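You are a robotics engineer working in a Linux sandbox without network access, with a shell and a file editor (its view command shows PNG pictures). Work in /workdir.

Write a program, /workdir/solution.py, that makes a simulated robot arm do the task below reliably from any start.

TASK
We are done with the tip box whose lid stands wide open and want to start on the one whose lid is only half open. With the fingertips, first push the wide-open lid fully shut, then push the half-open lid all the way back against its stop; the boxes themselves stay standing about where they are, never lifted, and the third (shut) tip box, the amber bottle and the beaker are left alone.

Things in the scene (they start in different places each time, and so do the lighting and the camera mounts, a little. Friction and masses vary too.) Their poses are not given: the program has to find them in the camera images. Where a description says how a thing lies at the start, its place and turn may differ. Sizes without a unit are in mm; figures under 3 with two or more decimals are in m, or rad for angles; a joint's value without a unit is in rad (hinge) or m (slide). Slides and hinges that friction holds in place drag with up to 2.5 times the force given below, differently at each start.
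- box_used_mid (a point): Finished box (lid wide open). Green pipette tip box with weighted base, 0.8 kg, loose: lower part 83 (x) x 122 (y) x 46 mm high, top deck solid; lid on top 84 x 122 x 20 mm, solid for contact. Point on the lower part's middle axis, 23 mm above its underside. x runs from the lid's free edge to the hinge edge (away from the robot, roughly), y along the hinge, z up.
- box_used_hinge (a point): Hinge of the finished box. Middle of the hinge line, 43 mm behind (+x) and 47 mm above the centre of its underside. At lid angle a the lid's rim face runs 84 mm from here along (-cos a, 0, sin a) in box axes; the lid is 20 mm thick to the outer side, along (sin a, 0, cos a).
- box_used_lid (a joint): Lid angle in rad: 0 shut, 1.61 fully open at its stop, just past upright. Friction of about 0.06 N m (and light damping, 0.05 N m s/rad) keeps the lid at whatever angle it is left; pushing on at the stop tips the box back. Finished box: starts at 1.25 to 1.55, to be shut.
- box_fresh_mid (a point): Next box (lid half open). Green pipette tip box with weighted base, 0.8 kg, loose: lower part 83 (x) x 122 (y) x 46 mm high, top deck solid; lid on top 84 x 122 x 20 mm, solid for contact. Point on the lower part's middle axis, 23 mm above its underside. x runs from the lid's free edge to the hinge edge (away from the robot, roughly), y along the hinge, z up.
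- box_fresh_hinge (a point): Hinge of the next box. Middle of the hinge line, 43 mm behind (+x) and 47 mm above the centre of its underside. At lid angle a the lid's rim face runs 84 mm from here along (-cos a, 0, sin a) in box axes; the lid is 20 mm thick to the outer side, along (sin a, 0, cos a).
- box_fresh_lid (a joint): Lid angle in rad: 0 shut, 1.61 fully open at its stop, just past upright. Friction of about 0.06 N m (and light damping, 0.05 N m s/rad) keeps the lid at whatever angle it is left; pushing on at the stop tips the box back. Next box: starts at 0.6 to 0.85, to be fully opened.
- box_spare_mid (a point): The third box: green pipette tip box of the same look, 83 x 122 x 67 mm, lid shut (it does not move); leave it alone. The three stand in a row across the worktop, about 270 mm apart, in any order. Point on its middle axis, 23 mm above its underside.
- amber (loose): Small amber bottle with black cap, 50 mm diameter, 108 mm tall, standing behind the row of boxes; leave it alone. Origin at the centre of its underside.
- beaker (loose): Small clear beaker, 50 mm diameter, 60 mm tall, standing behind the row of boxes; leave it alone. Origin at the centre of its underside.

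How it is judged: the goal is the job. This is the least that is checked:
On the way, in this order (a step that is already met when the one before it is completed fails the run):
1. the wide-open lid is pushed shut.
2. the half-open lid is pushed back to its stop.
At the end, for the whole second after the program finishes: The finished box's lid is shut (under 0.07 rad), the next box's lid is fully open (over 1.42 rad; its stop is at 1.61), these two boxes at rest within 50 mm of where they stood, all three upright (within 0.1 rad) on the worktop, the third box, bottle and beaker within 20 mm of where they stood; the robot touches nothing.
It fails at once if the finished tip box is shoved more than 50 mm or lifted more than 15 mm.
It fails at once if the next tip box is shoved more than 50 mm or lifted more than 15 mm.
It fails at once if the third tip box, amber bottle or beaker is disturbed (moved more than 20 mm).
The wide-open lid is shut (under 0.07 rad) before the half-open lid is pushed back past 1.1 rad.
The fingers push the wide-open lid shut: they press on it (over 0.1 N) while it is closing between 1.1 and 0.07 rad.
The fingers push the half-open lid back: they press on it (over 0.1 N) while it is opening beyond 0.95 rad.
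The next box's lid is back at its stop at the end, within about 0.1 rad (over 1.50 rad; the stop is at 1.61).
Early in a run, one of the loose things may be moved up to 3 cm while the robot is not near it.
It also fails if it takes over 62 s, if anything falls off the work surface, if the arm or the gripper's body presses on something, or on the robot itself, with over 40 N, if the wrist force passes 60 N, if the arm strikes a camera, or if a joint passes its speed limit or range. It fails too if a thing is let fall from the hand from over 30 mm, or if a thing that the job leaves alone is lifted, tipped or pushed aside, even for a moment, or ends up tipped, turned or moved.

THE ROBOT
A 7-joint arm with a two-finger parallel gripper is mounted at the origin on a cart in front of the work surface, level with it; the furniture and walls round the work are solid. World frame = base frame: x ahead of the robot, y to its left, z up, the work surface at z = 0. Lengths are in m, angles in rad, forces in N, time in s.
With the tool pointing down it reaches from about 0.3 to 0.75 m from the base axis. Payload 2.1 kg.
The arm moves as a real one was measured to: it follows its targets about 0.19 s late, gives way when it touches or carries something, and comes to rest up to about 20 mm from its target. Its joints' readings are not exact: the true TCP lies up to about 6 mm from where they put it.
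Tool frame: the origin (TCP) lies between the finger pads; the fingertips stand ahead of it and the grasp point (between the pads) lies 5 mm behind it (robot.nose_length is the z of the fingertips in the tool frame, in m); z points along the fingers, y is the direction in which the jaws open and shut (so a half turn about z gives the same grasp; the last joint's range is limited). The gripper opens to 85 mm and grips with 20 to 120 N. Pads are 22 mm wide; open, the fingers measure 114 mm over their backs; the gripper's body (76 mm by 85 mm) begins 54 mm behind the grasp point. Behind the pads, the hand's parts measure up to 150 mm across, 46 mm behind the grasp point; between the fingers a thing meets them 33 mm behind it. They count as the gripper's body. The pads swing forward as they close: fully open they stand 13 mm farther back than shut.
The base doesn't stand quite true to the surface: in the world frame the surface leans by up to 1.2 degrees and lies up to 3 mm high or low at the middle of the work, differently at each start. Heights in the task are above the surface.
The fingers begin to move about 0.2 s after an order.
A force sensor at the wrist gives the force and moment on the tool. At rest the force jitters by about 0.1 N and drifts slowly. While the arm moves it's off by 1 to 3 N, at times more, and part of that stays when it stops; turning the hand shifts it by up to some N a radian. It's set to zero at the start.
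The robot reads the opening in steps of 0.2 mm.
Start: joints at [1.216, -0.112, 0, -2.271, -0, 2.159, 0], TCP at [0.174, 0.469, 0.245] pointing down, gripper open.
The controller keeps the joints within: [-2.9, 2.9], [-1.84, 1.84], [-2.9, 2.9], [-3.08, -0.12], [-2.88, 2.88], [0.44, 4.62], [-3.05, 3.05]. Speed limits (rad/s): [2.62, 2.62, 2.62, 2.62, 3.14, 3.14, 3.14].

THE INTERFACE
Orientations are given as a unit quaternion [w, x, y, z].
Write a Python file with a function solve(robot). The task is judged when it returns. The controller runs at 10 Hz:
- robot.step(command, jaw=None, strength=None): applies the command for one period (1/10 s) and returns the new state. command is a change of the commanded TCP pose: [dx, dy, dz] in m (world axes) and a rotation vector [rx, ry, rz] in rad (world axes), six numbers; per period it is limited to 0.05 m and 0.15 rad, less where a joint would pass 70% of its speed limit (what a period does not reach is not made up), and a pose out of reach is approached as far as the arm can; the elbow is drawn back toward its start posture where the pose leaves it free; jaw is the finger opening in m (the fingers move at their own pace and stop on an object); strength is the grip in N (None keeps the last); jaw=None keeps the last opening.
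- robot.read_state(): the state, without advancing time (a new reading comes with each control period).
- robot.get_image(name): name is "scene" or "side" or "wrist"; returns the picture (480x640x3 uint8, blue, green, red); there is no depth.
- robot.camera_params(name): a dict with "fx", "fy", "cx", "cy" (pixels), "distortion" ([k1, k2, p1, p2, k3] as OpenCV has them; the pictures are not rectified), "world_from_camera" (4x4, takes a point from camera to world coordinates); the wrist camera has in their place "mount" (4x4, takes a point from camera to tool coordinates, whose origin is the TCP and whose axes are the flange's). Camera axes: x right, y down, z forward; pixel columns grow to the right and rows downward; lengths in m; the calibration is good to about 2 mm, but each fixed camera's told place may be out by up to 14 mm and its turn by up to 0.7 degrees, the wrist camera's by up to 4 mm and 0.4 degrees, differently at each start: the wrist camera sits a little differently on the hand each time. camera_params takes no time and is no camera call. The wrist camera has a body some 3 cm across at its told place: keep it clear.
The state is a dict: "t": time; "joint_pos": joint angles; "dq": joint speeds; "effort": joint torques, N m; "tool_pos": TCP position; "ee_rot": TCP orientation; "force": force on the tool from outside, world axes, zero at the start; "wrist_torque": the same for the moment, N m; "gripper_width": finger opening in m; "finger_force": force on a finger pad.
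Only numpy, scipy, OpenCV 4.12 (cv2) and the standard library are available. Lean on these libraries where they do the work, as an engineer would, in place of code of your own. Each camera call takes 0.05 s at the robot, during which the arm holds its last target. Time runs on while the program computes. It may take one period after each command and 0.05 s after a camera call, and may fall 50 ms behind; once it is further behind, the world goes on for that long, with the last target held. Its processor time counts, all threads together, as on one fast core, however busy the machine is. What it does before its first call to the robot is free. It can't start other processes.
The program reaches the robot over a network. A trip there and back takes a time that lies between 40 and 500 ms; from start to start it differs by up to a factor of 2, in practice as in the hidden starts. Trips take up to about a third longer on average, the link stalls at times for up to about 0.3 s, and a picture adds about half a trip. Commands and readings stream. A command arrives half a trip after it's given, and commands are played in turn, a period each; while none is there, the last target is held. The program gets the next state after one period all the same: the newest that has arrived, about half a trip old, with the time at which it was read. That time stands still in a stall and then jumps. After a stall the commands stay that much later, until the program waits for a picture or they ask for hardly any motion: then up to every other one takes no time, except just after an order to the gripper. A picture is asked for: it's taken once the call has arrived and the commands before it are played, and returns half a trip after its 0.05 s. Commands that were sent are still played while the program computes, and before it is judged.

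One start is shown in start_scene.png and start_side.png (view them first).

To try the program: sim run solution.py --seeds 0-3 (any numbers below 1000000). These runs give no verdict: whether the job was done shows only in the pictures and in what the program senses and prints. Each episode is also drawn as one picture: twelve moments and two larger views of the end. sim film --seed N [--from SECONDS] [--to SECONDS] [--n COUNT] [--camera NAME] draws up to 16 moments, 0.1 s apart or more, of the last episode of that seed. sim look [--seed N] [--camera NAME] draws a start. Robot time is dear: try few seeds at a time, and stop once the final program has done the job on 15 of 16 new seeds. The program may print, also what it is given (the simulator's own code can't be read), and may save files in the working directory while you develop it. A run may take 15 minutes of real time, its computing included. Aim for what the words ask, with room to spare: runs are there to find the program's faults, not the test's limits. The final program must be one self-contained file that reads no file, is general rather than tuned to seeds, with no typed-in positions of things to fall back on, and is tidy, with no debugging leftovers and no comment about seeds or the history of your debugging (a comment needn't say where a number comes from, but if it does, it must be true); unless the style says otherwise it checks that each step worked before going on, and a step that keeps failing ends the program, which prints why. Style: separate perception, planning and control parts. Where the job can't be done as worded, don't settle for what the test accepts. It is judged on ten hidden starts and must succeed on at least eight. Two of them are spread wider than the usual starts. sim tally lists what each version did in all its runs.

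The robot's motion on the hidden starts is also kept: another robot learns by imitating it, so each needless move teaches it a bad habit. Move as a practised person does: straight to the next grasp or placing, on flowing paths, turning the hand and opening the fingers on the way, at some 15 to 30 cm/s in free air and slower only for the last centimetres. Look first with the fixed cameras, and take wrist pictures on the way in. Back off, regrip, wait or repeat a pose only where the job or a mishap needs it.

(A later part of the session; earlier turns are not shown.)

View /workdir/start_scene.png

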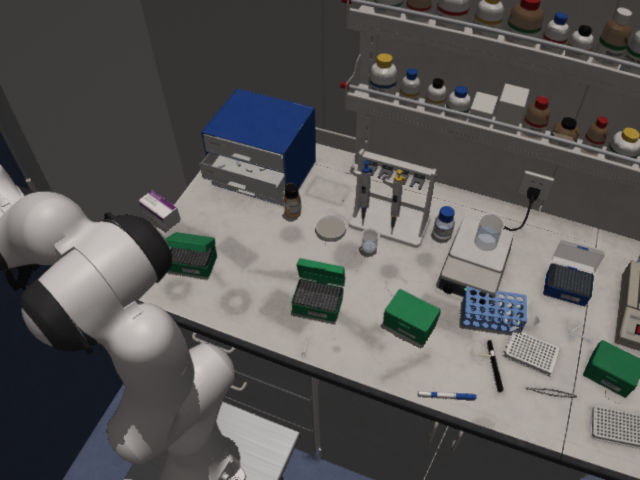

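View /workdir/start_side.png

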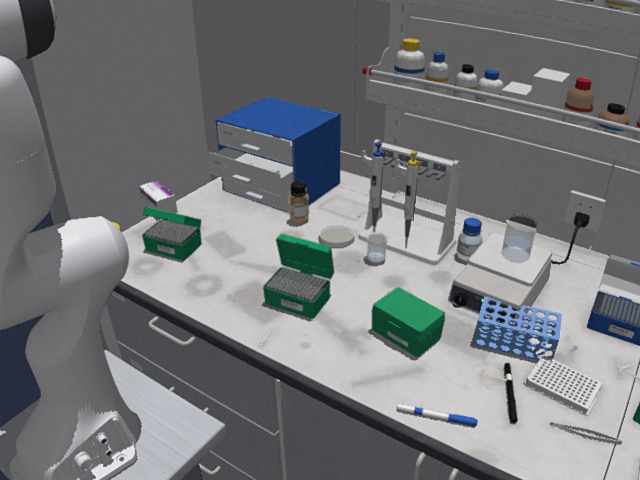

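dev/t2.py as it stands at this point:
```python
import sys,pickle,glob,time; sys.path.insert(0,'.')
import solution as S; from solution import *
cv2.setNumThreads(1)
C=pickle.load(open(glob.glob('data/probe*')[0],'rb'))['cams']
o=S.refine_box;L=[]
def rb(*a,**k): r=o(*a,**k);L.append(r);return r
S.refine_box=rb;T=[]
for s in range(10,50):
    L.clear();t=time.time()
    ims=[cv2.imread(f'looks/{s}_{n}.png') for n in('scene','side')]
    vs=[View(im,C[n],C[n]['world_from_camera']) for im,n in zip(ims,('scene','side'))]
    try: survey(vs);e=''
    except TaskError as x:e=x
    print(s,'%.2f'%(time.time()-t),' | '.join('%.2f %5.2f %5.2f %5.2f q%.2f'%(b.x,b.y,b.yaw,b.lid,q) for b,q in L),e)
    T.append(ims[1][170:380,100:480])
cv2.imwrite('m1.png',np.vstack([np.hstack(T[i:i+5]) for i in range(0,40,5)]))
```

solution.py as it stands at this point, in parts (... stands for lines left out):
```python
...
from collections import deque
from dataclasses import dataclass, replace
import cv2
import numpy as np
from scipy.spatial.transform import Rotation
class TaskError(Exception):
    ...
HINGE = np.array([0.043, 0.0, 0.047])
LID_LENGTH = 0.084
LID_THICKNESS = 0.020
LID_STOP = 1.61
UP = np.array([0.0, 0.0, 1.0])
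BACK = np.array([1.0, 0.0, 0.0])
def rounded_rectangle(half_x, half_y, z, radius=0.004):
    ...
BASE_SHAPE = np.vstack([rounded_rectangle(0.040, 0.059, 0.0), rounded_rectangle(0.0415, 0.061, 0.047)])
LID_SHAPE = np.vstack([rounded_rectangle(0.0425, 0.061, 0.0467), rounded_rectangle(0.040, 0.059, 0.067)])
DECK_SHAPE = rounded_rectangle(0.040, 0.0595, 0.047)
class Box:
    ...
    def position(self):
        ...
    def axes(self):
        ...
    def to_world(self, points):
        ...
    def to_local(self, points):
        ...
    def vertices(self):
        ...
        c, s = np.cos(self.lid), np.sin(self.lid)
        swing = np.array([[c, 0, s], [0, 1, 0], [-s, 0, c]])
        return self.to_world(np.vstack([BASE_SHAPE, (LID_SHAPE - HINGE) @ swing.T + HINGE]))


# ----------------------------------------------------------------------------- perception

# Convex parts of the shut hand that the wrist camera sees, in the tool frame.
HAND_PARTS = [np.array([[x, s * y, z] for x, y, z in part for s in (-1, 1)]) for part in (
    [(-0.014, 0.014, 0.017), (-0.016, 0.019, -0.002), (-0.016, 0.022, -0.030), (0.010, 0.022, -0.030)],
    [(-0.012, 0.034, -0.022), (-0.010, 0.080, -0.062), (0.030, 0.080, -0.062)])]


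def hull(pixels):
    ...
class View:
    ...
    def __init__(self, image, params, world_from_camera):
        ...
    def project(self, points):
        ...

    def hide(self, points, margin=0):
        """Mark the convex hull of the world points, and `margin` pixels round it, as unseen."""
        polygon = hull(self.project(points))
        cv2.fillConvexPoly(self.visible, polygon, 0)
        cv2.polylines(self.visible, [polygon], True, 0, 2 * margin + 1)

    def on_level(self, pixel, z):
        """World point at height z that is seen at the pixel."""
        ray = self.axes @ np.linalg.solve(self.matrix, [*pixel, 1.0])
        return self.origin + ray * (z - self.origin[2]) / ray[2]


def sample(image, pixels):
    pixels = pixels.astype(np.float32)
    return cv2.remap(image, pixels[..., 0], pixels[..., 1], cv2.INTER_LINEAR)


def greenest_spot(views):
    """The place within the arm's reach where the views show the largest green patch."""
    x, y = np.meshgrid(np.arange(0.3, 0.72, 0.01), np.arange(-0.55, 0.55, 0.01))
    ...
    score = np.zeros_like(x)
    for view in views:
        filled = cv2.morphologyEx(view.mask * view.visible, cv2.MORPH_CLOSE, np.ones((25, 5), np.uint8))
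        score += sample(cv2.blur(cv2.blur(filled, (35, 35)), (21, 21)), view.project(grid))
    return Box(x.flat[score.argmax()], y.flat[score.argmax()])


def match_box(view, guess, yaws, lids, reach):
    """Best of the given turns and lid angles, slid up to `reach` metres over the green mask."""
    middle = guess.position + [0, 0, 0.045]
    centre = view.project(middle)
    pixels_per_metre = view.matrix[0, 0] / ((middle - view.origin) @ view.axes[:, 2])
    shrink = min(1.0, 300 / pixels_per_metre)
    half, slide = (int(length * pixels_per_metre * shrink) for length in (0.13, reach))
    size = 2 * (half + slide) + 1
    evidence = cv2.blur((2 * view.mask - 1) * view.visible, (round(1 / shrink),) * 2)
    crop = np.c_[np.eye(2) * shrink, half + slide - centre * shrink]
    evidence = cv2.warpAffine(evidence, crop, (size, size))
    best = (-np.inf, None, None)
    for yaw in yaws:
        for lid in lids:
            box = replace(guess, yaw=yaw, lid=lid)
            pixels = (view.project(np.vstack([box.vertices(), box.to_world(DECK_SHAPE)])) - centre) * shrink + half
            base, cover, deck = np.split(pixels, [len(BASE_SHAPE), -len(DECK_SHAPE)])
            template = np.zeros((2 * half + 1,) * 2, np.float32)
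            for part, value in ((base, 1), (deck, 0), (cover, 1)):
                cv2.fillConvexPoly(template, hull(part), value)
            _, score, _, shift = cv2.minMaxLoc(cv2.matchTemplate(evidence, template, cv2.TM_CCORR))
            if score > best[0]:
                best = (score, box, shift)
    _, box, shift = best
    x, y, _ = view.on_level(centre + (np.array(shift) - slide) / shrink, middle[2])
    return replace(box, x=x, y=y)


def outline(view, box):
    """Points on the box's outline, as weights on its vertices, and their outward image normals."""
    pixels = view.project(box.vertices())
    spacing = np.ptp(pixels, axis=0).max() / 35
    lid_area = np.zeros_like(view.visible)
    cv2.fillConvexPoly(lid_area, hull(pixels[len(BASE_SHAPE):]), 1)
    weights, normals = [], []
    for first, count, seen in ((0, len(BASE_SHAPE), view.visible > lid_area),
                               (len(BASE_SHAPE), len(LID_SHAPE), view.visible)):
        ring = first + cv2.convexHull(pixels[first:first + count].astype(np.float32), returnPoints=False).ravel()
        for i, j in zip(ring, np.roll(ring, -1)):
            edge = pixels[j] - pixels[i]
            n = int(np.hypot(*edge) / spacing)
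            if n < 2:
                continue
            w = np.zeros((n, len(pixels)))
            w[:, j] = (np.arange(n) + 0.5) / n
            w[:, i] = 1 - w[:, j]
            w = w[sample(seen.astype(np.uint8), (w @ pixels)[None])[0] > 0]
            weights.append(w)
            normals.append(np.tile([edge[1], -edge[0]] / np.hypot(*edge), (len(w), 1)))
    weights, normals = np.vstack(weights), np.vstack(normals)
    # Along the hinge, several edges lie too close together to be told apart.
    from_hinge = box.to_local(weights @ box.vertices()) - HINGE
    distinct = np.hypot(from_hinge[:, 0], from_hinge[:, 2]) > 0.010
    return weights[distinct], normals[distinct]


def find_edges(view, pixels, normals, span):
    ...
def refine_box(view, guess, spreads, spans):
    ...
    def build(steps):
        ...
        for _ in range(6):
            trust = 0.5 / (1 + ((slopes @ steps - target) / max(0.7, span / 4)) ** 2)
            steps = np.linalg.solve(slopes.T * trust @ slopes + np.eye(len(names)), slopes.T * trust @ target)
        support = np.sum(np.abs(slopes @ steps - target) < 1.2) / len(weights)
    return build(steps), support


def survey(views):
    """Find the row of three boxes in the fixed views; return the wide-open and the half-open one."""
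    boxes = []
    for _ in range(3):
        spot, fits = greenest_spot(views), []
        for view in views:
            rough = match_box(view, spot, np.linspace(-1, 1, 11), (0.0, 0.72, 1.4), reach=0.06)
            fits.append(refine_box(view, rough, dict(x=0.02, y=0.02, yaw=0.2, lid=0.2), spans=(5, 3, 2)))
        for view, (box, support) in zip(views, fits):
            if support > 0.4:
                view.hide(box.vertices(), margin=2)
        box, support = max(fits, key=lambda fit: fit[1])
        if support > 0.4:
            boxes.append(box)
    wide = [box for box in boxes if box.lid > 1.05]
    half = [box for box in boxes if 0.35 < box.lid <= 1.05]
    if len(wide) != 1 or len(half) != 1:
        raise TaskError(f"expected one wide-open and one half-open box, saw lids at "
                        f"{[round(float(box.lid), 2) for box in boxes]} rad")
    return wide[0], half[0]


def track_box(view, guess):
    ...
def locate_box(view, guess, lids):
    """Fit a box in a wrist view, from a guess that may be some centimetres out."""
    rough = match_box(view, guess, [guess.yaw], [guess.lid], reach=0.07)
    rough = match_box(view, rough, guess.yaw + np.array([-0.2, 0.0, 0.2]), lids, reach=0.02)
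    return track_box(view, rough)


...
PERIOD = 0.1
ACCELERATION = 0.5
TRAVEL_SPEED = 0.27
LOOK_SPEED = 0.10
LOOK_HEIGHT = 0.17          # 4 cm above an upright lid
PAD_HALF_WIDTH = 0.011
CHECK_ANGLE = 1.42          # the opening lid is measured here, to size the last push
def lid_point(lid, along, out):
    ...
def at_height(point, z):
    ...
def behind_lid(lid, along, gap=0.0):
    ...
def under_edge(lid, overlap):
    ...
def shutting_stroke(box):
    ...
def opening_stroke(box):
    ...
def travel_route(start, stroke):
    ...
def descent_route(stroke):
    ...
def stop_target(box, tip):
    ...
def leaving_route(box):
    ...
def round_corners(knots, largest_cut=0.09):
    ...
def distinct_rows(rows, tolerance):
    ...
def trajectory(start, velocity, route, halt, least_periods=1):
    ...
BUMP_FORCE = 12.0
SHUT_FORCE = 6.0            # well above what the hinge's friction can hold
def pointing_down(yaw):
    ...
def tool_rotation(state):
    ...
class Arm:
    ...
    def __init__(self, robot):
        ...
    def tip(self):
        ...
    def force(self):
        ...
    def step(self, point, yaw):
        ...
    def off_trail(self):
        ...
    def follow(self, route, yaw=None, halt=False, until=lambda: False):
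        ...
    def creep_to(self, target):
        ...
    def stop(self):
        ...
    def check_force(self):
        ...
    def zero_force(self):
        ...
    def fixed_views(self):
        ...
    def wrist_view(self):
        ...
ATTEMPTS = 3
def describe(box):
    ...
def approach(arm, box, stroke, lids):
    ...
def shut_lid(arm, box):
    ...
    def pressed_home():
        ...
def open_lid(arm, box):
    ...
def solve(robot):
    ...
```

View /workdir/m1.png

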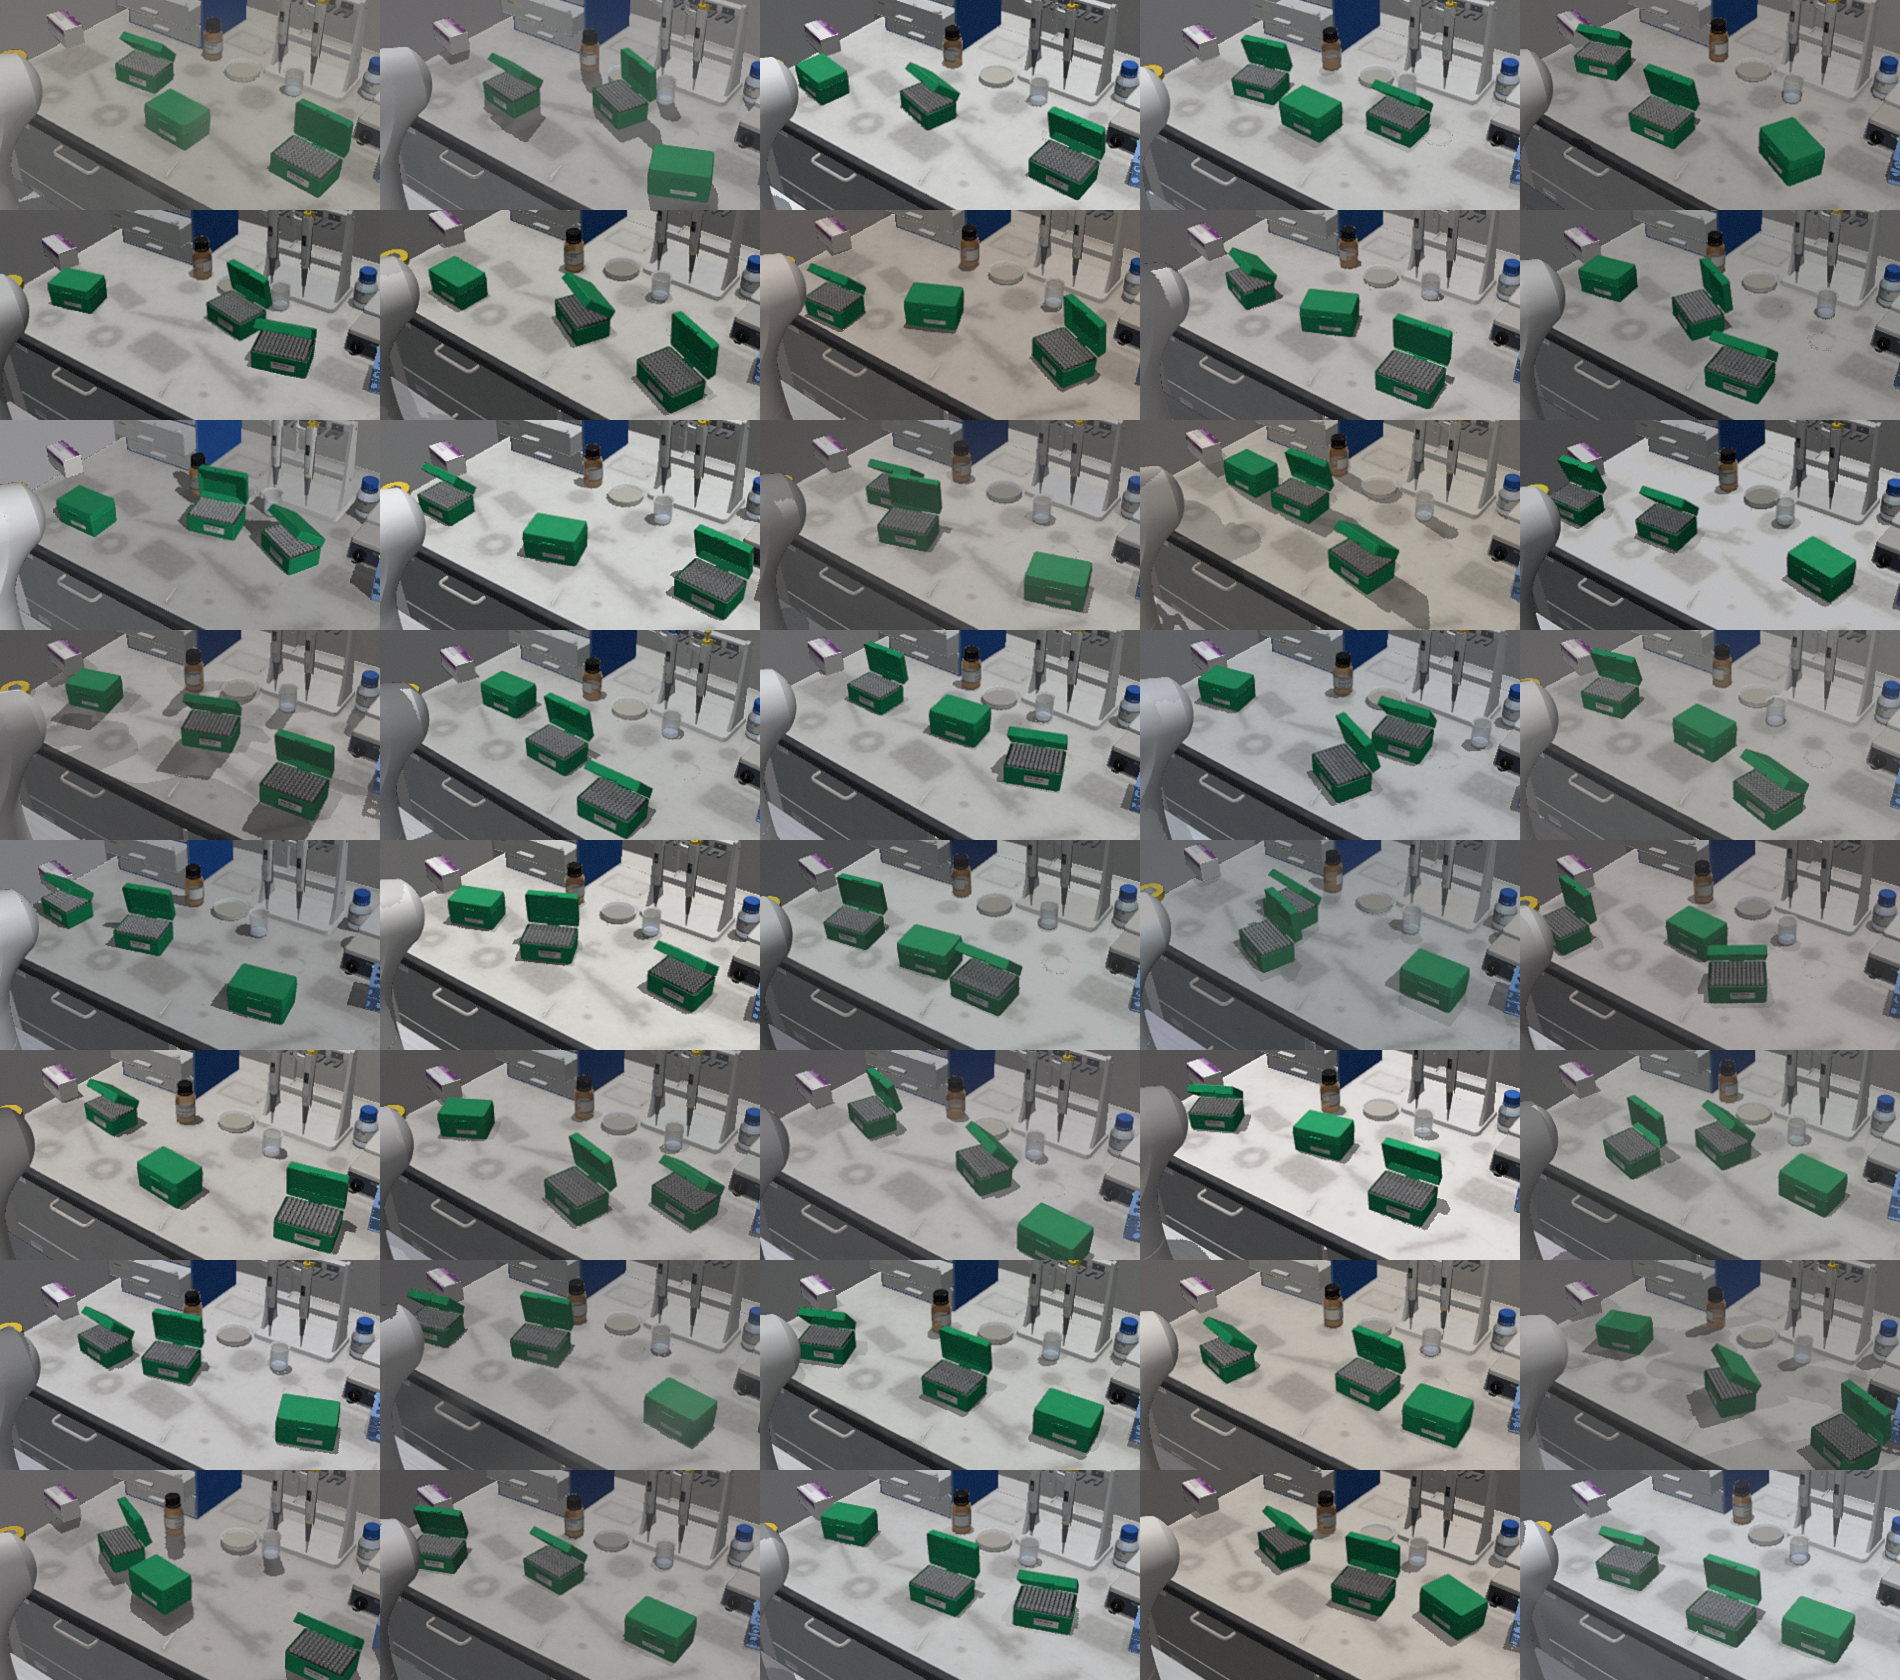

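```bash
cd /workdir; for s in $(seq 50 89); do for c in scene side; do f=$(sim look --seed $s --camera $c | awk '{print $2}'); mv $f looks/${s}_$c.png; done; done
cat > dev/reg.py <<'E'
import cv2,numpy as np,pickle,glob
D=pickle.load(open(glob.glob('data/probe*')[0],'rb'))
sift=cv2.SIFT_create(contrastThreshold=.015);cl=cv2.createCLAHE(2,(4,4))
poly={'scene':[(150,300),(215,170),(320,150),(640,250),(640,470)],'side':[(120,260),(215,175),(340,175),(640,290),(640,480),(540,480)]}
for n,ref,_,_ in D['img'][:2]:
    m=np.zeros((480,640),np.uint8);cv2.fillPoly(m,[np.array(poly[n])],255)
    g=lambda im:cl.apply(cv2.cvtColor(im,cv2.COLOR_BGR2GRAY))
    k0,d0=sift.detectAndCompute(g(ref),m)
    for s in range(10,90):
        im=cv2.imread(f'looks/{s}_{n}.png');k,d=sift.detectAndCompute(g(im),None)
        M=[a for a,b in cv2.BFMatcher().knnMatch(d0,d,2) if a.distance<.8*b.distance]
        H,i=cv2.estimateAffine2D(np.float32([k[a.trainIdx].pt for a in M]),np.float32([k0[a.queryIdx].pt for a in M]),ransacReprojThreshold=2.5)
        if i.sum()<20:print(s,n,i.sum())
        cv2.imwrite(f'looks/r{s}_{n}.png',cv2.warpAffine(im,H,(640,480),flags=cv2.INTER_CUBIC))
E
python3 dev/reg.py
python3 - <<'E'
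s=open('solution.py').read()
a=s.index("\n    def on_level");b=s.index("\n\ndef sample")
s=s[:a]+s[b:]
a=s.index("def match_box");b=s.index("def outline")
s=s[:a]+'''def overlap_scores(view, shapes, places, slack):
    """How well each box shape covers the green mask at each place, give or take `slack` metres."""
    middle = shapes[0].position + 0.045 * UP
    centre = view.project(middle)
    shrink = TEMPLATE_SCALE * ((middle - view.origin) @ view.axes[:, 2]) / view.matrix[0, 0]
    shifts = (view.project(places + 0.045 * UP) - centre) * shrink
    half, play = int(0.12 * TEMPLATE_SCALE), int(slack * TEMPLATE_SCALE)
    slide = int(np.abs(shifts).max()) + play + 1
    evidence = cv2.blur((2 * view.mask - 1) * view.visible, (max(1, round(1 / shrink)),) * 2)
    crop = np.c_[np.eye(2) * shrink, half + slide - centre * shrink]
    evidence = cv2.warpAffine(evidence, crop, (2 * (half + slide) + 1,) * 2)
    scores = []
    for box in shapes:
        pixels = (view.project(np.vstack([box.vertices(), box.to_world(DECK_SHAPE)])) - centre) * shrink + half
        base, lid, deck = np.split(pixels, [len(BASE_SHAPE), -len(DECK_SHAPE)])
        template = np.zeros((2 * half + 1,) * 2, np.float32)
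        for part, value in ((base, 1), (deck, 0), (lid, 1)):
            cv2.fillConvexPoly(template, hull(part), value)
        score = cv2.matchTemplate(evidence, template, cv2.TM_CCORR)
        scores.append(sample(cv2.dilate(score, np.ones((2 * play + 1,) * 2)), shifts + slide))
    return np.maximum(scores, 0)


def match_box(views, guess, yaws, lids, reach, slack=0.0):
    """The turn, lid angle and place within `reach` metres that best explain all the views."""
    steps = np.arange(-reach, reach + 0.001, 0.003)
    x, y = np.meshgrid(guess.x + steps, guess.y + steps)
    places = np.dstack([x, y, np.full_like(x, guess.z)])
    shapes = [replace(guess, yaw=yaw, lid=lid) for yaw in yaws for lid in lids]
    scores = sum(overlap_scores(view, shapes, places, slack) for view in views)
    shape, row, column = np.unravel_index(scores.argmax(), scores.shape)
    return replace(shapes[shape], x=x[row, column], y=y[row, column])


'''+s[b:]
s=s.replace('''# Convex parts of the shut''','''TEMPLATE_SCALE = 280        # pixels per metre at which boxes are matched to the green mask

# Convex parts of the shut''')
a=s.index("def survey");b=s.index("    wide = [box")
s=s[:a]+'''def survey(views):
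    """Find the three boxes in the fixed views; return the wide-open, half-open and shut one."""
    boxes = []
    for _ in range(3):
        rough = match_box(views, greenest_spot(views), np.linspace(-0.9, 0.9, 9), (0.0, 0.62, 0.82, 1.4),
                          reach=0.11, slack=0.015)
        fits = []
        for view in views:
            seen = match_box([view], rough, [rough.yaw], [rough.lid], reach=0.036)
            fits.append(refine_box(view, seen, dict(x=0.02, y=0.02, yaw=0.1, lid=0.05), spans=(4, 3, 2)))
            view.hide(fits[-1][0].vertices(), margin=1)
        box, support = max(fits, key=lambda fit: fit[1])
        if support > 0.4:
            boxes.append(box)
'''+s[b:]
s=s.replace("match_box(view, guess, [guess","match_box([view], guess, [guess").replace("match_box(view, rough, guess.yaw","match_box([view], rough, guess.yaw")
open('solution.py','w').write(s)
E
cat > dev/t2.py <<'E'
import sys,pickle,glob,time; sys.path.insert(0,'.')
import solution as S; from solution import *
cv2.setNumThreads(1)
C=pickle.load(open(glob.glob('data/probe*')[0],'rb'))['cams']
o=S.refine_box;L=[]
def rb(*a,**k): r=o(*a,**k);L.append(r);return r
S.refine_box=rb;T=[];rng=np.random.default_rng(0);noise=float(sys.argv[1]);quiet=len(sys.argv)>2;P=[]
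for s in list(range(10,90))*(4 if quiet else 1):
    L.clear()
    ims=[cv2.imread(f'looks/r{s}_{n}.png') for n in('scene','side')];t=time.time()
    def W(n):
        M=C[n]['world_from_camera'].copy();M[:3,3]+=rng.normal(0,noise,3);return M
    vs=[View(im,C[n],W(n)) for im,n in zip(ims,('scene','side'))]
    try: survey(vs);e=''
    except TaskError as x:e=x
    B=[max(L[i:i+2],key=lambda f:f[1]) for i in(0,2,4)]
    if not quiet or e or min(q for b,q in B)<.55: print(s,'%.2f'%(time.time()-t),' | '.join('%.2f %5.2f %5.2f %5.2f q%.2f'%(b.x,b.y,b.yaw,b.lid,q) for b,q in L),e)
    if not e:P.append([[b.x,b.y,b.yaw,b.lid] for b,q in sorted(B,key=lambda f:f[0].lid)])
P=np.array(P);print(P.min(0).round(2),P.max(0).round(2),np.sort([np.hypot(*(P[:,i,:2]-P[:,i-1,:2]).T) for i in range(3)],axis=None)[:12].round(3))
E
python3 dev/t2.py 0
```

```text
10 0.14 0.47 -0.01 -0.10 -0.02 q0.70 | 0.49  0.01 -0.27  0.01 q0.10 | 0.58  0.18  0.08  0.82 q0.94 | 0.57  0.15  0.05  0.79 q0.89 | 0.51 -0.30 -0.10  1.50 q0.99 | 0.50 -0.31 -0.11  1.47 q0.94 
11 0.13 0.48 -0.30  0.40 -0.04 q0.79 | 0.47 -0.31  0.39 -0.07 q0.77 | 0.50  0.16 -0.17  0.76 q0.91 | 0.45  0.10 -0.29  0.82 q0.04 | 0.61 -0.06 -0.44  1.47 q0.94 | 0.61 -0.08 -0.46  1.45 q0.94 
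12 0.13 0.53  0.05 -0.29  0.71 q0.76 | 0.53  0.04 -0.33  0.69 q0.57 | 0.41  0.23 -0.47 -0.00 q0.06 | 0.46  0.31 -0.29 -0.10 q0.64 | 0.52 -0.31 -0.04  1.32 q0.64 | 0.51 -0.32 -0.05  1.25 q0.88 
13 0.12 0.51  0.02 -0.08 -0.04 q0.71 | 0.50  0.01 -0.15 -0.11 q0.60 | 0.54  0.21  0.16  1.29 q0.91 | 0.54  0.19  0.14  1.22 q0.76 | 0.60 -0.15 -0.03  0.74 q0.96 | 0.59 -0.17 -0.06  0.69 q0.90 
14 0.13 0.51 -0.24 -0.49 -0.03 q0.73 | 0.50 -0.25 -0.51 -0.10 q0.67 | 0.48  0.24  0.24  0.82 q0.07 | 0.53  0.30  0.24  0.75 q0.83 | 0.40 -0.02  0.00  1.40 q0.00 | 0.43  0.02  0.03  1.27 q0.95 
15 0.12 0.56 -0.24  0.24  0.65 q0.91 | 0.55 -0.25  0.26  0.60 q0.63 | 0.49  0.30  0.22 -0.03 q0.61 | 0.49  0.27  0.13 -0.09 q0.42 | 0.62 -0.08 -0.27  1.37 q0.95 | 0.61 -0.10 -0.27  1.25 q0.77 
16 0.12 0.44  0.26 -0.10 -0.05 q0.63 | 0.43  0.24 -0.18 -0.11 q0.61 | 0.51 -0.05 -0.48  0.70 q0.85 | 0.50 -0.06 -0.51  0.68 q0.66 | 0.46 -0.30 -0.42  1.47 q0.84 | 0.45 -0.31 -0.44  1.43 q0.80 
17 0.12 0.51  0.04  0.44 -0.06 q0.77 | 0.49  0.02  0.46 -0.15 q0.63 | 0.53 -0.28 -0.47  1.42 q0.91 | 0.52 -0.29 -0.48  1.37 q0.79 | 0.38  0.24  0.06  0.85 q0.88 | 0.38  0.22  0.01  0.78 q0.69 
18 0.12 0.51  0.24 -0.40  0.65 q0.93 | 0.50  0.22 -0.42  0.64 q0.71 | 0.53 -0.00  0.39 -0.09 q0.77 | 0.51 -0.02  0.43 -0.12 q0.66 | 0.45 -0.26  0.06  1.43 q0.98 | 0.44 -0.27  0.06  1.39 q0.91 
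19 0.12 0.52  0.30  0.13 -0.06 q0.68 | 0.51  0.28  0.09 -0.10 q0.68 | 0.41 -0.16  0.11  0.77 q0.94 | 0.41 -0.17  0.10  0.77 q0.89 | 0.53  0.03 -0.53  1.43 q0.89 | 0.52  0.01 -0.55  1.47 q0.91 
20 0.12 0.61 -0.02  0.21  1.45 q0.98 | 0.60 -0.04  0.21  1.32 q0.89 | 0.61 -0.22 -0.49  0.65 q0.93 | 0.60 -0.24 -0.51  0.61 q0.63 | 0.46  0.25  0.01 -0.02 q0.66 | 0.45  0.23 -0.07 -0.11 q0.59 
21 0.12 0.48  0.01  0.32 -0.04 q0.82 | 0.47 -0.00  0.31 -0.10 q0.67 | 0.53 -0.33 -0.11  1.30 q0.94 | 0.52 -0.34 -0.11  1.30 q0.95 | 0.45  0.34 -0.04  0.84 q0.60 | 0.45  0.32 -0.09  0.81 q0.80 
22 0.12 0.56  0.21  0.17  0.71 q0.74 | 0.54  0.16  0.15  0.83 q0.36 | 0.50 -0.29  0.29 -0.03 q0.81 | 0.49 -0.30  0.29 -0.08 q0.74 | 0.49  0.09  0.29  0.68 q0.48 | 0.55  0.17  0.00  0.62 q0.00 expected one wide-open and one half-open box, saw lids at [0.71, -0.03, 0.68] rad
23 0.13 0.46 -0.14 -0.20  0.65 q0.96 | 0.45 -0.16 -0.20  0.65 q0.85 | 0.58  0.28 -0.11 -0.05 q0.71 | 0.57  0.26 -0.17 -0.08 q0.61 | 0.57  0.11 -0.01  1.28 q0.99 | 0.55  0.09 -0.06  1.28 q0.72 
24 0.12 0.55 -0.26 -0.20 -0.04 q0.63 | 0.54 -0.28 -0.24 -0.14 q0.55 | 0.50  0.11  0.06  0.83 q0.72 | 0.49  0.09  0.04  0.74 q0.69 | 0.43  0.30 -0.45  0.82 q0.01 | 0.47  0.35 -0.44  0.74 q0.35 expected one wide-open and one half-open box, saw lids at [-0.04, 0.83] rad
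25 0.13 0.52  0.30  0.19 -0.06 q0.72 | 0.51  0.27  0.16 -0.09 q0.63 | 0.55 -0.04  0.30  0.82 q0.90 | 0.54 -0.07  0.31  0.77 q0.88 | 0.47 -0.30  0.05  1.35 q0.83 | 0.46 -0.31  0.05  1.28 q0.88 
26 0.12 0.57  0.26  0.04 -0.02 q0.73 | 0.56  0.23 -0.09 -0.11 q0.57 | 0.48  0.02 -0.04  1.38 q0.97 | 0.48  0.00 -0.07  1.29 q0.82 | 0.41 -0.19  0.04  0.82 q0.95 | 0.40 -0.20  0.04  0.78 q0.93 
27 0.12 0.58 -0.00  0.17 -0.05 q0.82 | 0.57 -0.02  0.14 -0.15 q0.62 | 0.55 -0.22  0.39  0.79 q0.92 | 0.54 -0.23  0.38  0.77 q0.91 | 0.55  0.25 -0.02  1.41 q0.98 | 0.55  0.22 -0.07  1.36 q0.73 
28 0.12 0.45  0.27  0.00  0.00 q0.01 | 0.51  0.31  0.09 -0.11 q0.59 | 0.54 -0.20  0.01  0.81 q0.02 | 0.59 -0.15  0.11  0.81 q0.70 | 0.39 -0.16 -0.46  1.40 q0.07 | 0.43 -0.10 -0.48  1.29 q0.74 
29 0.12 0.52 -0.01 -0.09 -0.07 q0.73 | 0.51 -0.02 -0.13 -0.10 q0.66 | 0.51  0.28  0.18  1.25 q0.96 | 0.50  0.25  0.14  1.23 q0.84 | 0.44 -0.22 -0.24  0.67 q0.90 | 0.43 -0.24 -0.25  0.68 q0.94 
30 0.12 0.47 -0.24  0.15 -0.04 q0.80 | 0.46 -0.26  0.15 -0.07 q0.73 | 0.52  0.11  0.23  1.36 q0.98 | 0.52  0.09  0.20  1.34 q0.93 | 0.51  0.36 -0.17  0.73 q0.53 | 0.51  0.33 -0.17  0.71 q0.72 
31 0.12 0.53  0.28  0.32 -0.05 q0.69 | 0.52  0.26  0.29 -0.08 q0.65 | 0.47 -0.02  0.45  1.40 q0.00 | 0.51  0.03  0.44  1.41 q0.83 | 0.51 -0.32  0.00  0.62 q0.02 | 0.55 -0.28 -0.10  0.69 q0.94 
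32 0.12 0.48  0.00  0.15 -0.03 q0.64 | 0.48 -0.02  0.14 -0.04 q0.38 | 0.47  0.22  0.12  1.45 q0.72 | 0.47  0.20  0.09  1.36 q0.65 | 0.46 -0.15  0.01  0.81 q0.79 | 0.42 -0.20 -0.02  0.82 q0.04 
33 0.12 0.57  0.14 -0.19  0.82 q0.62 | 0.56  0.11 -0.19  0.81 q0.65 | 0.54 -0.28  0.04 -0.01 q0.49 | 0.53 -0.29  0.05 -0.07 q0.56 | 0.40  0.01 -0.69  1.40 q0.05 | 0.44  0.06 -0.62  1.40 q0.34 expected one wide-open and one half-open box, saw lids at [0.81, -0.07] rad
34 0.13 0.56  0.04 -0.21 -0.02 q0.50 | 0.55  0.01 -0.47 -0.02 q0.18 | 0.33  0.17 -0.90  0.00 q0.00 | 0.33  0.17 -0.88 -0.01 q0.04 | 0.34  0.19 -0.90  0.00 q0.09 | 0.33  0.18 -0.88 -0.00 q0.12 expected one wide-open and one half-open box, saw lids at [-0.02] rad
35 0.12 0.45 -0.02 -0.12 -0.03 q0.73 | 0.45 -0.04 -0.17 -0.10 q0.65 | 0.57  0.27 -0.17  0.63 q0.94 | 0.57  0.25 -0.22  0.60 q0.66 | 0.50 -0.33  0.20  1.36 q0.93 | 0.49 -0.34  0.20  1.29 q0.93 
36 0.13 0.51  0.30  0.52 -0.04 q0.76 | 0.51  0.27  0.58 -0.05 q0.54 | 0.56 -0.28 -0.23  0.67 q0.93 | 0.54 -0.31 -0.22  0.67 q0.52 | 0.44 -0.09 -0.31  1.37 q0.99 | 0.44 -0.11 -0.33  1.35 q0.98 
37 0.12 0.46 -0.33 -0.06 -0.02 q0.77 | 0.45 -0.34 -0.07 -0.05 q0.71 | 0.46 -0.25 -0.90  0.00 q0.00 | 0.46 -0.25 -0.90  0.00 q0.00 | 0.46 -0.25 -0.90  0.00 q0.00 | 0.46 -0.25 -0.90  0.00 q0.00 expected one wide-open and one half-open box, saw lids at [-0.02] rad
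38 0.14 0.55  0.03  0.19 -0.03 q0.66 | 0.54  0.01  0.17 -0.09 q0.60 | 0.43  0.24  0.45  0.62 q0.07 | 0.48  0.30  0.42  0.67 q0.76 | 0.46 -0.23  0.07  1.28 q0.81 | 0.46 -0.24  0.07  1.32 q0.84 
39 0.12 0.55 -0.26 -0.07 -0.05 q0.73 | 0.54 -0.28 -0.06 -0.09 q0.61 | 0.36 -0.01 -0.90  0.00 q0.00 | 0.36 -0.00 -0.87 -0.01 q0.04 | 0.36 -0.01 -0.90  0.00 q0.00 | 0.36 -0.01 -0.90  0.00 q0.00 expected one wide-open and one half-open box, saw lids at [-0.05] rad
40 0.13 0.52 -0.32  0.33 -0.03 q0.79 | 0.51 -0.33  0.33 -0.11 q0.74 | 0.55  0.05  0.23  1.40 q0.95 | 0.54  0.03  0.22  1.35 q0.85 | 0.51  0.23 -0.18  0.75 q0.92 | 0.51  0.21 -0.21  0.75 q0.68 
41 0.12 0.51 -0.28 -0.11 -0.03 q0.80 | 0.49 -0.33 -0.11 -0.02 q0.21 | 0.54  0.10  0.24  1.36 q0.97 | 0.53  0.08  0.22  1.32 q0.85 | 0.31  0.17 -0.90  0.00 q0.00 | 0.31  0.17 -0.90  0.00 q0.00 expected one wide-open and one half-open box, saw lids at [-0.03, 1.36] rad
42 0.13 0.52 -0.31  0.09 -0.04 q0.77 | 0.51 -0.32  0.10 -0.10 q0.71 | 0.44  0.29  0.39  0.84 q0.68 | 0.44  0.28  0.37  0.81 q0.76 | 0.49 -0.05  0.03  1.41 q0.91 | 0.49 -0.07 -0.00  1.40 q0.88 
43 0.13 0.51 -0.30  0.06 -0.04 q0.82 | 0.50 -0.31  0.05 -0.09 q0.70 | 0.43  0.21 -0.28  0.74 q0.79 | 0.42  0.19 -0.29  0.75 q0.82 | 0.49 -0.18  0.00  1.40 q0.00 | 0.52 -0.13 -0.10  1.32 q0.82 
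44 0.12 0.54  0.27  0.25 -0.05 q0.72 | 0.53  0.25  0.22 -0.08 q0.71 | 0.50 -0.08 -0.62  0.69 q0.96 | 0.49 -0.10 -0.61  0.71 q0.69 | 0.49 -0.37 -0.41  1.38 q0.85 | 0.47 -0.40 -0.40  1.37 q0.35 
45 0.12 0.47  0.03 -0.19 -0.04 q0.70 | 0.46  0.01 -0.23 -0.10 q0.56 | 0.47 -0.37 -0.02  0.79 q0.93 | 0.46 -0.38 -0.03  0.74 q0.98 | 0.54  0.21 -0.51  1.33 q0.93 | 0.52  0.18 -0.53  1.30 q0.77 
46 0.12 0.49 -0.27 -0.02 -0.05 q0.80 | 0.48 -0.29 -0.03 -0.07 q0.70 | 0.38  0.23  0.22  1.40 q0.02 | 0.43  0.29  0.30  1.29 q0.70 | 0.50 -0.03 -0.22  0.82 q0.00 | 0.49 -0.04 -0.20  0.82 q0.03 expected one wide-open and one half-open box, saw lids at [-0.05, 1.29] rad
47 0.13 0.57  0.32  0.25 -0.04 q0.57 | 0.56  0.30  0.17 -0.12 q0.53 | 0.44 -0.10  0.00  1.40 q0.00 | 0.49 -0.04  0.05  1.40 q0.88 | 0.56 -0.24  0.32  0.78 q0.66 | 0.56 -0.25  0.32  0.73 q0.95 
48 0.12 0.55  0.14 -0.36  0.69 q0.89 | 0.54  0.12 -0.39  0.69 q0.70 | 0.57 -0.30 -0.32 -0.06 q0.70 | 0.56 -0.31 -0.34 -0.09 q0.62 | 0.46 -0.17  0.22  1.40 q0.00 | 0.51 -0.12  0.15  1.36 q0.72 
49 0.12 0.48 -0.29  0.07 -0.03 q0.80 | 0.48 -0.30  0.07 -0.04 q0.50 | 0.35 -0.24 -0.90  0.00 q0.00 | 0.35 -0.23 -0.89  0.00 q0.04 | 0.35 -0.24 -0.90  0.00 q0.00 | 0.35 -0.24 -0.90  0.00 q0.00 expected one wide-open and one half-open box, saw lids at [-0.03] rad
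50 0.13 0.55 -0.30  0.08 -0.02 q0.78 | 0.54 -0.32  0.08 -0.10 q0.72 | 0.56  0.21 -0.41  1.40 q0.10 | 0.58  0.25 -0.35  1.44 q0.77 | 0.50 -0.10 -0.22  0.82 q0.00 | 0.55 -0.04 -0.12  0.78 q0.88 
51 0.12 0.50 -0.02 -0.18 -0.03 q0.59 | 0.49 -0.04 -0.25 -0.11 q0.61 | 0.46 -0.33 -0.18  0.84 q0.84 | 0.45 -0.34 -0.19  0.83 q0.90 | 0.39  0.16 -0.48  1.44 q0.15 | 0.41  0.21 -0.37  1.45 q0.78 
52 0.12 0.51  0.26 -0.28 -0.04 q0.71 | 0.50  0.23 -0.31 -0.10 q0.68 | 0.54 -0.02  0.04  1.27 q1.00 | 0.53 -0.04  0.01  1.23 q0.75 | 0.44 -0.28 -0.38  0.86 q0.99 | 0.43 -0.29 -0.38  0.85 q0.73 
53 0.12 0.49  0.29  0.08  0.74 q0.93 | 0.48  0.27  0.04  0.71 q0.77 | 0.57 -0.00 -0.28 -0.06 q0.71 | 0.56 -0.02 -0.33 -0.12 q0.61 | 0.39 -0.21 -0.30  1.40 q0.96 | 0.39 -0.23 -0.32  1.39 q0.85 
54 0.12 0.45  0.24 -0.10 -0.03 q0.72 | 0.44  0.22 -0.18 -0.09 q0.64 | 0.49 -0.26  0.05  0.69 q0.93 | 0.48 -0.27  0.05  0.68 q0.74 | 0.61  0.05 -0.49  1.41 q0.94 | 0.60  0.03 -0.52  1.37 q0.80 
55 0.12 0.52  0.00 -0.56  0.66 q0.81 | 0.51 -0.02 -0.59  0.65 q0.67 | 0.40  0.24 -0.22 -0.00 q0.01 | 0.44  0.30 -0.16 -0.11 q0.63 | 0.42 -0.45 -0.46  1.41 q0.07 | 0.42 -0.44 -0.40  1.41 q0.17 expected one wide-open and one half-open box, saw lids at [0.66, -0.11] rad
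56 0.13 0.55  0.30  0.37  1.43 q0.95 | 0.55  0.27  0.37  1.29 q0.77 | 0.57 -0.03  0.39  0.76 q0.92 | 0.56 -0.04  0.40  0.59 q0.58 | 0.49 -0.26 -0.25 -0.02 q0.71 | 0.48 -0.28 -0.27 -0.13 q0.62 
57 0.12 0.51 -0.05  0.01 -0.05 q0.68 | 0.51 -0.06 -0.03 -0.11 q0.63 | 0.44  0.32 -0.34  1.49 q0.62 | 0.44  0.31 -0.36  1.49 q0.71 | 0.53 -0.25 -0.04  0.76 q0.91 | 0.52 -0.26 -0.05  0.73 q0.89 
58 0.12 0.53  0.33  0.04 -0.04 q0.71 | 0.53  0.31 -0.03 -0.10 q0.64 | 0.52  0.11  0.13  1.32 q0.99 | 0.51  0.09  0.08  1.30 q0.79 | 0.46 -0.28 -0.13  0.68 q0.93 | 0.45 -0.29 -0.13  0.69 q0.75 
59 0.12 0.47 -0.24  0.09 -0.01 q0.82 | 0.46 -0.25  0.07 -0.12 q0.64 | 0.38  0.19  0.67  0.62 q0.01 | 0.40  0.22  0.63  0.59 q0.80 | 0.52 -0.04 -0.36  1.48 q0.83 | 0.51 -0.06 -0.40  1.39 q0.77 
60 0.12 0.52 -0.28  0.30 -0.04 q0.77 | 0.51 -0.30  0.31 -0.18 q0.76 | 0.42 -0.14  0.22  1.40 q0.00 | 0.46 -0.09  0.23  1.29 q0.74 | 0.54  0.18 -0.45  0.72 q0.96 | 0.53  0.16 -0.45  0.72 q0.58 
61 0.12 0.51  0.05 -0.14 -0.01 q0.24 | 0.50  0.03 -0.06 -0.09 q0.56 | 0.44 -0.38 -0.45  1.40 q0.00 | 0.49 -0.34 -0.34  1.38 q0.91 | 0.36  0.24  0.78  0.62 q0.15 | 0.41  0.32  0.75  0.64 q0.61 
62 0.12 0.50 -0.01 -0.20 -0.05 q0.73 | 0.49 -0.02 -0.29 -0.09 q0.58 | 0.58 -0.15  0.42  0.81 q0.92 | 0.58 -0.16  0.41  0.79 q0.90 | 0.56  0.30 -0.02  1.46 q0.99 | 0.55  0.27 -0.06  1.39 q0.71 
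63 0.12 0.53 -0.28  0.04 -0.06 q0.76 | 0.52 -0.30  0.03 -0.14 q0.69 | 0.45 -0.08 -0.59  0.83 q0.89 | 0.44 -0.09 -0.60  0.82 q0.69 | 0.54  0.27 -0.40  1.32 q0.91 | 0.53  0.25 -0.42  1.30 q0.76 
64 0.12 0.59  0.03 -0.12  0.71 q0.95 | 0.58  0.01 -0.13  0.69 q0.70 | 0.52 -0.25  0.13 -0.03 q0.80 | 0.51 -0.26  0.14 -0.09 q0.70 | 0.51  0.31 -0.43  1.44 q0.88 | 0.50  0.29 -0.46  1.42 q0.77 
65 0.12 0.52  0.27 -0.33 -0.04 q0.51 | 0.51  0.25 -0.37 -0.10 q0.65 | 0.33 -0.33  0.22  1.40 q0.00 | 0.37 -0.28  0.16  1.39 q0.88 | 0.58 -0.01 -0.15  0.67 q0.75 | 0.57 -0.04 -0.17  0.62 q0.68 
66 0.12 0.50 -0.21  0.10 -0.04 q0.82 | 0.49 -0.22  0.10 -0.14 q0.65 | 0.40  0.27  0.04  0.62 q0.07 | 0.46  0.33  0.05  0.64 q0.53 | 0.50  0.09  0.54  1.29 q0.93 | 0.49  0.07  0.54  1.21 q0.80 
67 0.12 0.49  0.27 -0.11 -0.04 q0.70 | 0.49  0.24 -0.19 -0.10 q0.65 | 0.44 -0.07 -0.36  1.49 q0.90 | 0.43 -0.09 -0.39  1.46 q0.92 | 0.49 -0.28  0.16  0.86 q0.93 | 0.48 -0.29  0.16  0.84 q0.94 
68 0.12 0.57 -0.26 -0.05 -0.03 q0.79 | 0.56 -0.28 -0.08 -0.13 q0.63 | 0.45  0.09 -0.01  1.40 q0.02 | 0.50  0.15 -0.01  1.40 q0.78 | 0.58  0.01 -0.21  0.76 q0.94 | 0.56 -0.01 -0.22  0.76 q0.68 
69 0.12 0.52 -0.26 -0.06 -0.03 q0.83 | 0.51 -0.28 -0.07 -0.11 q0.63 | 0.49 -0.09 -0.25  0.81 q0.94 | 0.43 -0.13 -0.23  0.82 q0.03 | 0.52  0.05 -0.90  0.00 q0.00 | 0.52  0.05 -0.87 -0.01 q0.07 expected one wide-open and one half-open box, saw lids at [-0.03, 0.81] rad
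70 0.14 0.44 -0.32 -0.21 -0.04 q0.79 | 0.43 -0.33 -0.22 -0.07 q0.70 | 0.59  0.22  0.10  1.29 q0.91 | 0.58  0.20  0.06  1.29 q0.73 | 0.57  0.03 -0.10  0.76 q0.92 | 0.56  0.02 -0.12  0.74 q0.91 
71 0.12 0.49  0.29 -0.13  0.01 q0.49 | 0.48  0.26 -0.18 -0.09 q0.67 | 0.42 -0.27  0.37  0.64 q1.00 | 0.41 -0.29  0.37  0.60 q0.75 | 0.44  0.03 -0.12  1.48 q0.96 | 0.43  0.01 -0.13  1.39 q0.93 
72 0.12 0.53  0.02  0.37 -0.03 q0.77 | 0.52  0.00  0.42 -0.11 q0.60 | 0.59  0.23 -0.07  0.63 q0.95 | 0.58  0.21 -0.08  0.60 q0.62 | 0.56 -0.21  0.43  1.43 q0.97 | 0.55 -0.23  0.42  1.34 q0.95 
73 0.12 0.47  0.26 -0.36 -0.02 q0.21 | 0.46  0.23 -0.26 -0.07 q0.67 | 0.53 -0.08 -0.44  1.40 q0.01 | 0.58 -0.03 -0.49  1.42 q0.86 | 0.49 -0.31  0.22  0.82 q0.00 | 0.55 -0.26  0.17  0.83 q0.92 
74 0.12 0.65 -0.23  0.24  0.81 q0.91 | 0.63 -0.25  0.26  0.77 q0.91 | 0.50  0.19  0.32  1.50 q1.00 | 0.49  0.16  0.30  1.42 q0.89 | 0.55  0.04  0.54 -0.06 q0.76 | 0.54  0.02  0.55 -0.15 q0.76 
75 0.12 0.54 -0.00  0.16 -0.05 q0.70 | 0.53 -0.02  0.15 -0.08 q0.65 | 0.59  0.24 -0.35  0.77 q0.95 | 0.58  0.22 -0.36  0.78 q0.70 | 0.49 -0.22 -0.00  1.26 q0.88 | 0.48 -0.24 -0.01  1.27 q0.86 
76 0.12 0.56  0.03 -0.03 -0.05 q0.71 | 0.55  0.01 -0.10 -0.14 q0.53 | 0.48  0.24  0.41  1.47 q0.85 | 0.47  0.22  0.39  1.34 q0.70 | 0.52 -0.18 -0.28  0.70 q0.90 | 0.51 -0.20 -0.28  0.66 q0.60 
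77 0.12 0.44 -0.02 -0.04 -0.06 q0.72 | 0.43 -0.03 -0.07 -0.09 q0.66 | 0.41  0.18  0.13  1.31 q0.99 | 0.41  0.16  0.08  1.29 q0.90 | 0.45 -0.25  0.13  0.77 q0.97 | 0.44 -0.26  0.12  0.76 q0.98 
78 0.12 0.51 -0.25 -0.50 -0.01 q0.37 | 0.50 -0.27 -0.49 -0.11 q0.60 | 0.46  0.19  0.00  1.41 q0.04 | 0.49  0.25  0.02  1.35 q0.65 | 0.53  0.10 -0.14  0.78 q0.60 | 0.52  0.08 -0.14  0.78 q0.61 
79 0.12 0.51 -0.27  0.26 -0.02 q0.77 | 0.50 -0.28  0.27 -0.16 q0.77 | 0.39  0.23 -0.02  0.62 q0.06 | 0.43  0.28 -0.06  0.67 q0.68 | 0.46  0.00 -0.42  1.45 q0.98 | 0.45 -0.01 -0.45  1.40 q0.86 
80 0.12 0.55 -0.22 -0.16 -0.01 q0.49 | 0.54 -0.23 -0.21 -0.13 q0.60 | 0.43  0.06  0.50  0.62 q0.14 | 0.47  0.10  0.51  0.58 q0.57 | 0.39  0.28 -0.44  0.82 q0.07 | 0.42  0.34 -0.48  0.96 q0.54 expected one wide-open and one half-open box, saw lids at [-0.13, 0.58, 0.96] rad
81 0.12 0.54 -0.01 -0.07 -0.05 q0.75 | 0.53 -0.02 -0.09 -0.10 q0.67 | 0.53  0.18 -0.52  0.67 q0.91 | 0.52  0.16 -0.53  0.69 q0.83 | 0.52 -0.24 -0.43  1.33 q0.94 | 0.51 -0.26 -0.45  1.35 q0.89 
82 0.12 0.56  0.28 -0.18 -0.03 q0.57 | 0.55  0.25 -0.25 -0.11 q0.57 | 0.51 -0.30  0.25  1.28 q0.82 | 0.47 -0.33  0.25  1.40 q0.07 | 0.52  0.03 -0.03  0.77 q0.73 | 0.51  0.01 -0.04  0.70 q0.48 
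83 0.12 0.49  0.32  0.50  0.84 q0.73 | 0.49  0.30  0.50  0.80 q0.80 | 0.54 -0.03  0.06 -0.06 q0.71 | 0.53 -0.04  0.02 -0.12 q0.62 | 0.49 -0.33  0.20  1.36 q0.95 | 0.48 -0.34  0.20  1.31 q0.99 
84 0.12 0.51  0.04 -0.22 -0.05 q0.68 | 0.50  0.03 -0.28 -0.11 q0.62 | 0.59  0.24  0.01  0.62 q0.01 | 0.61  0.25  0.03  0.62 q0.80 | 0.51 -0.30  0.00  1.40 q0.00 | 0.54 -0.26  0.08  1.29 q0.90 
85 0.12 0.49 -0.30 -0.20 -0.01 q0.75 | 0.48 -0.31 -0.21 -0.09 q0.64 | 0.51  0.15 -0.42  1.40 q0.04 | 0.55  0.21 -0.37  1.48 q0.74 | 0.47 -0.04  0.01  0.82 q0.04 | 0.52  0.01  0.07  0.81 q0.80 
86 0.12 0.47  0.02  0.11 -0.03 q0.71 | 0.46  0.01  0.06 -0.11 q0.68 | 0.62  0.29 -0.06  0.85 q0.90 | 0.62  0.26 -0.09  0.79 q0.79 | 0.45 -0.30  0.39  1.44 q1.00 | 0.44 -0.31  0.38  1.38 q1.00 
87 0.12 0.45  0.04  0.42  0.78 q0.97 | 0.44  0.03  0.41  0.77 q0.92 | 0.55 -0.32 -0.24 -0.07 q0.75 | 0.54 -0.33 -0.25 -0.11 q0.62 | 0.38  0.28 -0.61  0.62 q0.08 | 0.44  0.34 -0.70  0.62 q0.38 expected one wide-open and one half-open box, saw lids at [0.78, -0.07] rad
88 0.13 0.48  0.01 -0.33 -0.02 q0.68 | 0.49  0.01 -0.35  0.03 q0.18 | 0.49  0.17 -0.27  0.67 q0.82 | 0.48  0.14 -0.26  0.68 q0.67 | 0.48 -0.27 -0.36  1.45 q0.87 | 0.46 -0.33 -0.42  1.44 q0.17 
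89 0.12 0.47  0.28 -0.07 -0.03 q0.65 | 0.46  0.26 -0.13 -0.10 q0.63 | 0.53 -0.02  0.09  1.42 q0.90 | 0.52 -0.03  0.08  1.35 q0.75 | 0.44 -0.20  0.12  0.71 q0.91 | 0.43 -0.21  0.11  0.69 q0.75 
[[ 0.44 -0.32 -0.49 -0.11]
 [ 0.38 -0.38 -0.62  0.59]
 [ 0.37 -0.37 -0.55  1.25]] [[ 0.58  0.33  0.54 -0.01]
 [ 0.65  0.33  0.75  0.86]
 [ 0.62  0.31  0.54  1.5 ]] [0.157 0.158 0.158 0.159 0.164 0.167 0.169 0.172 0.173 0.174 0.181 0.183]
```

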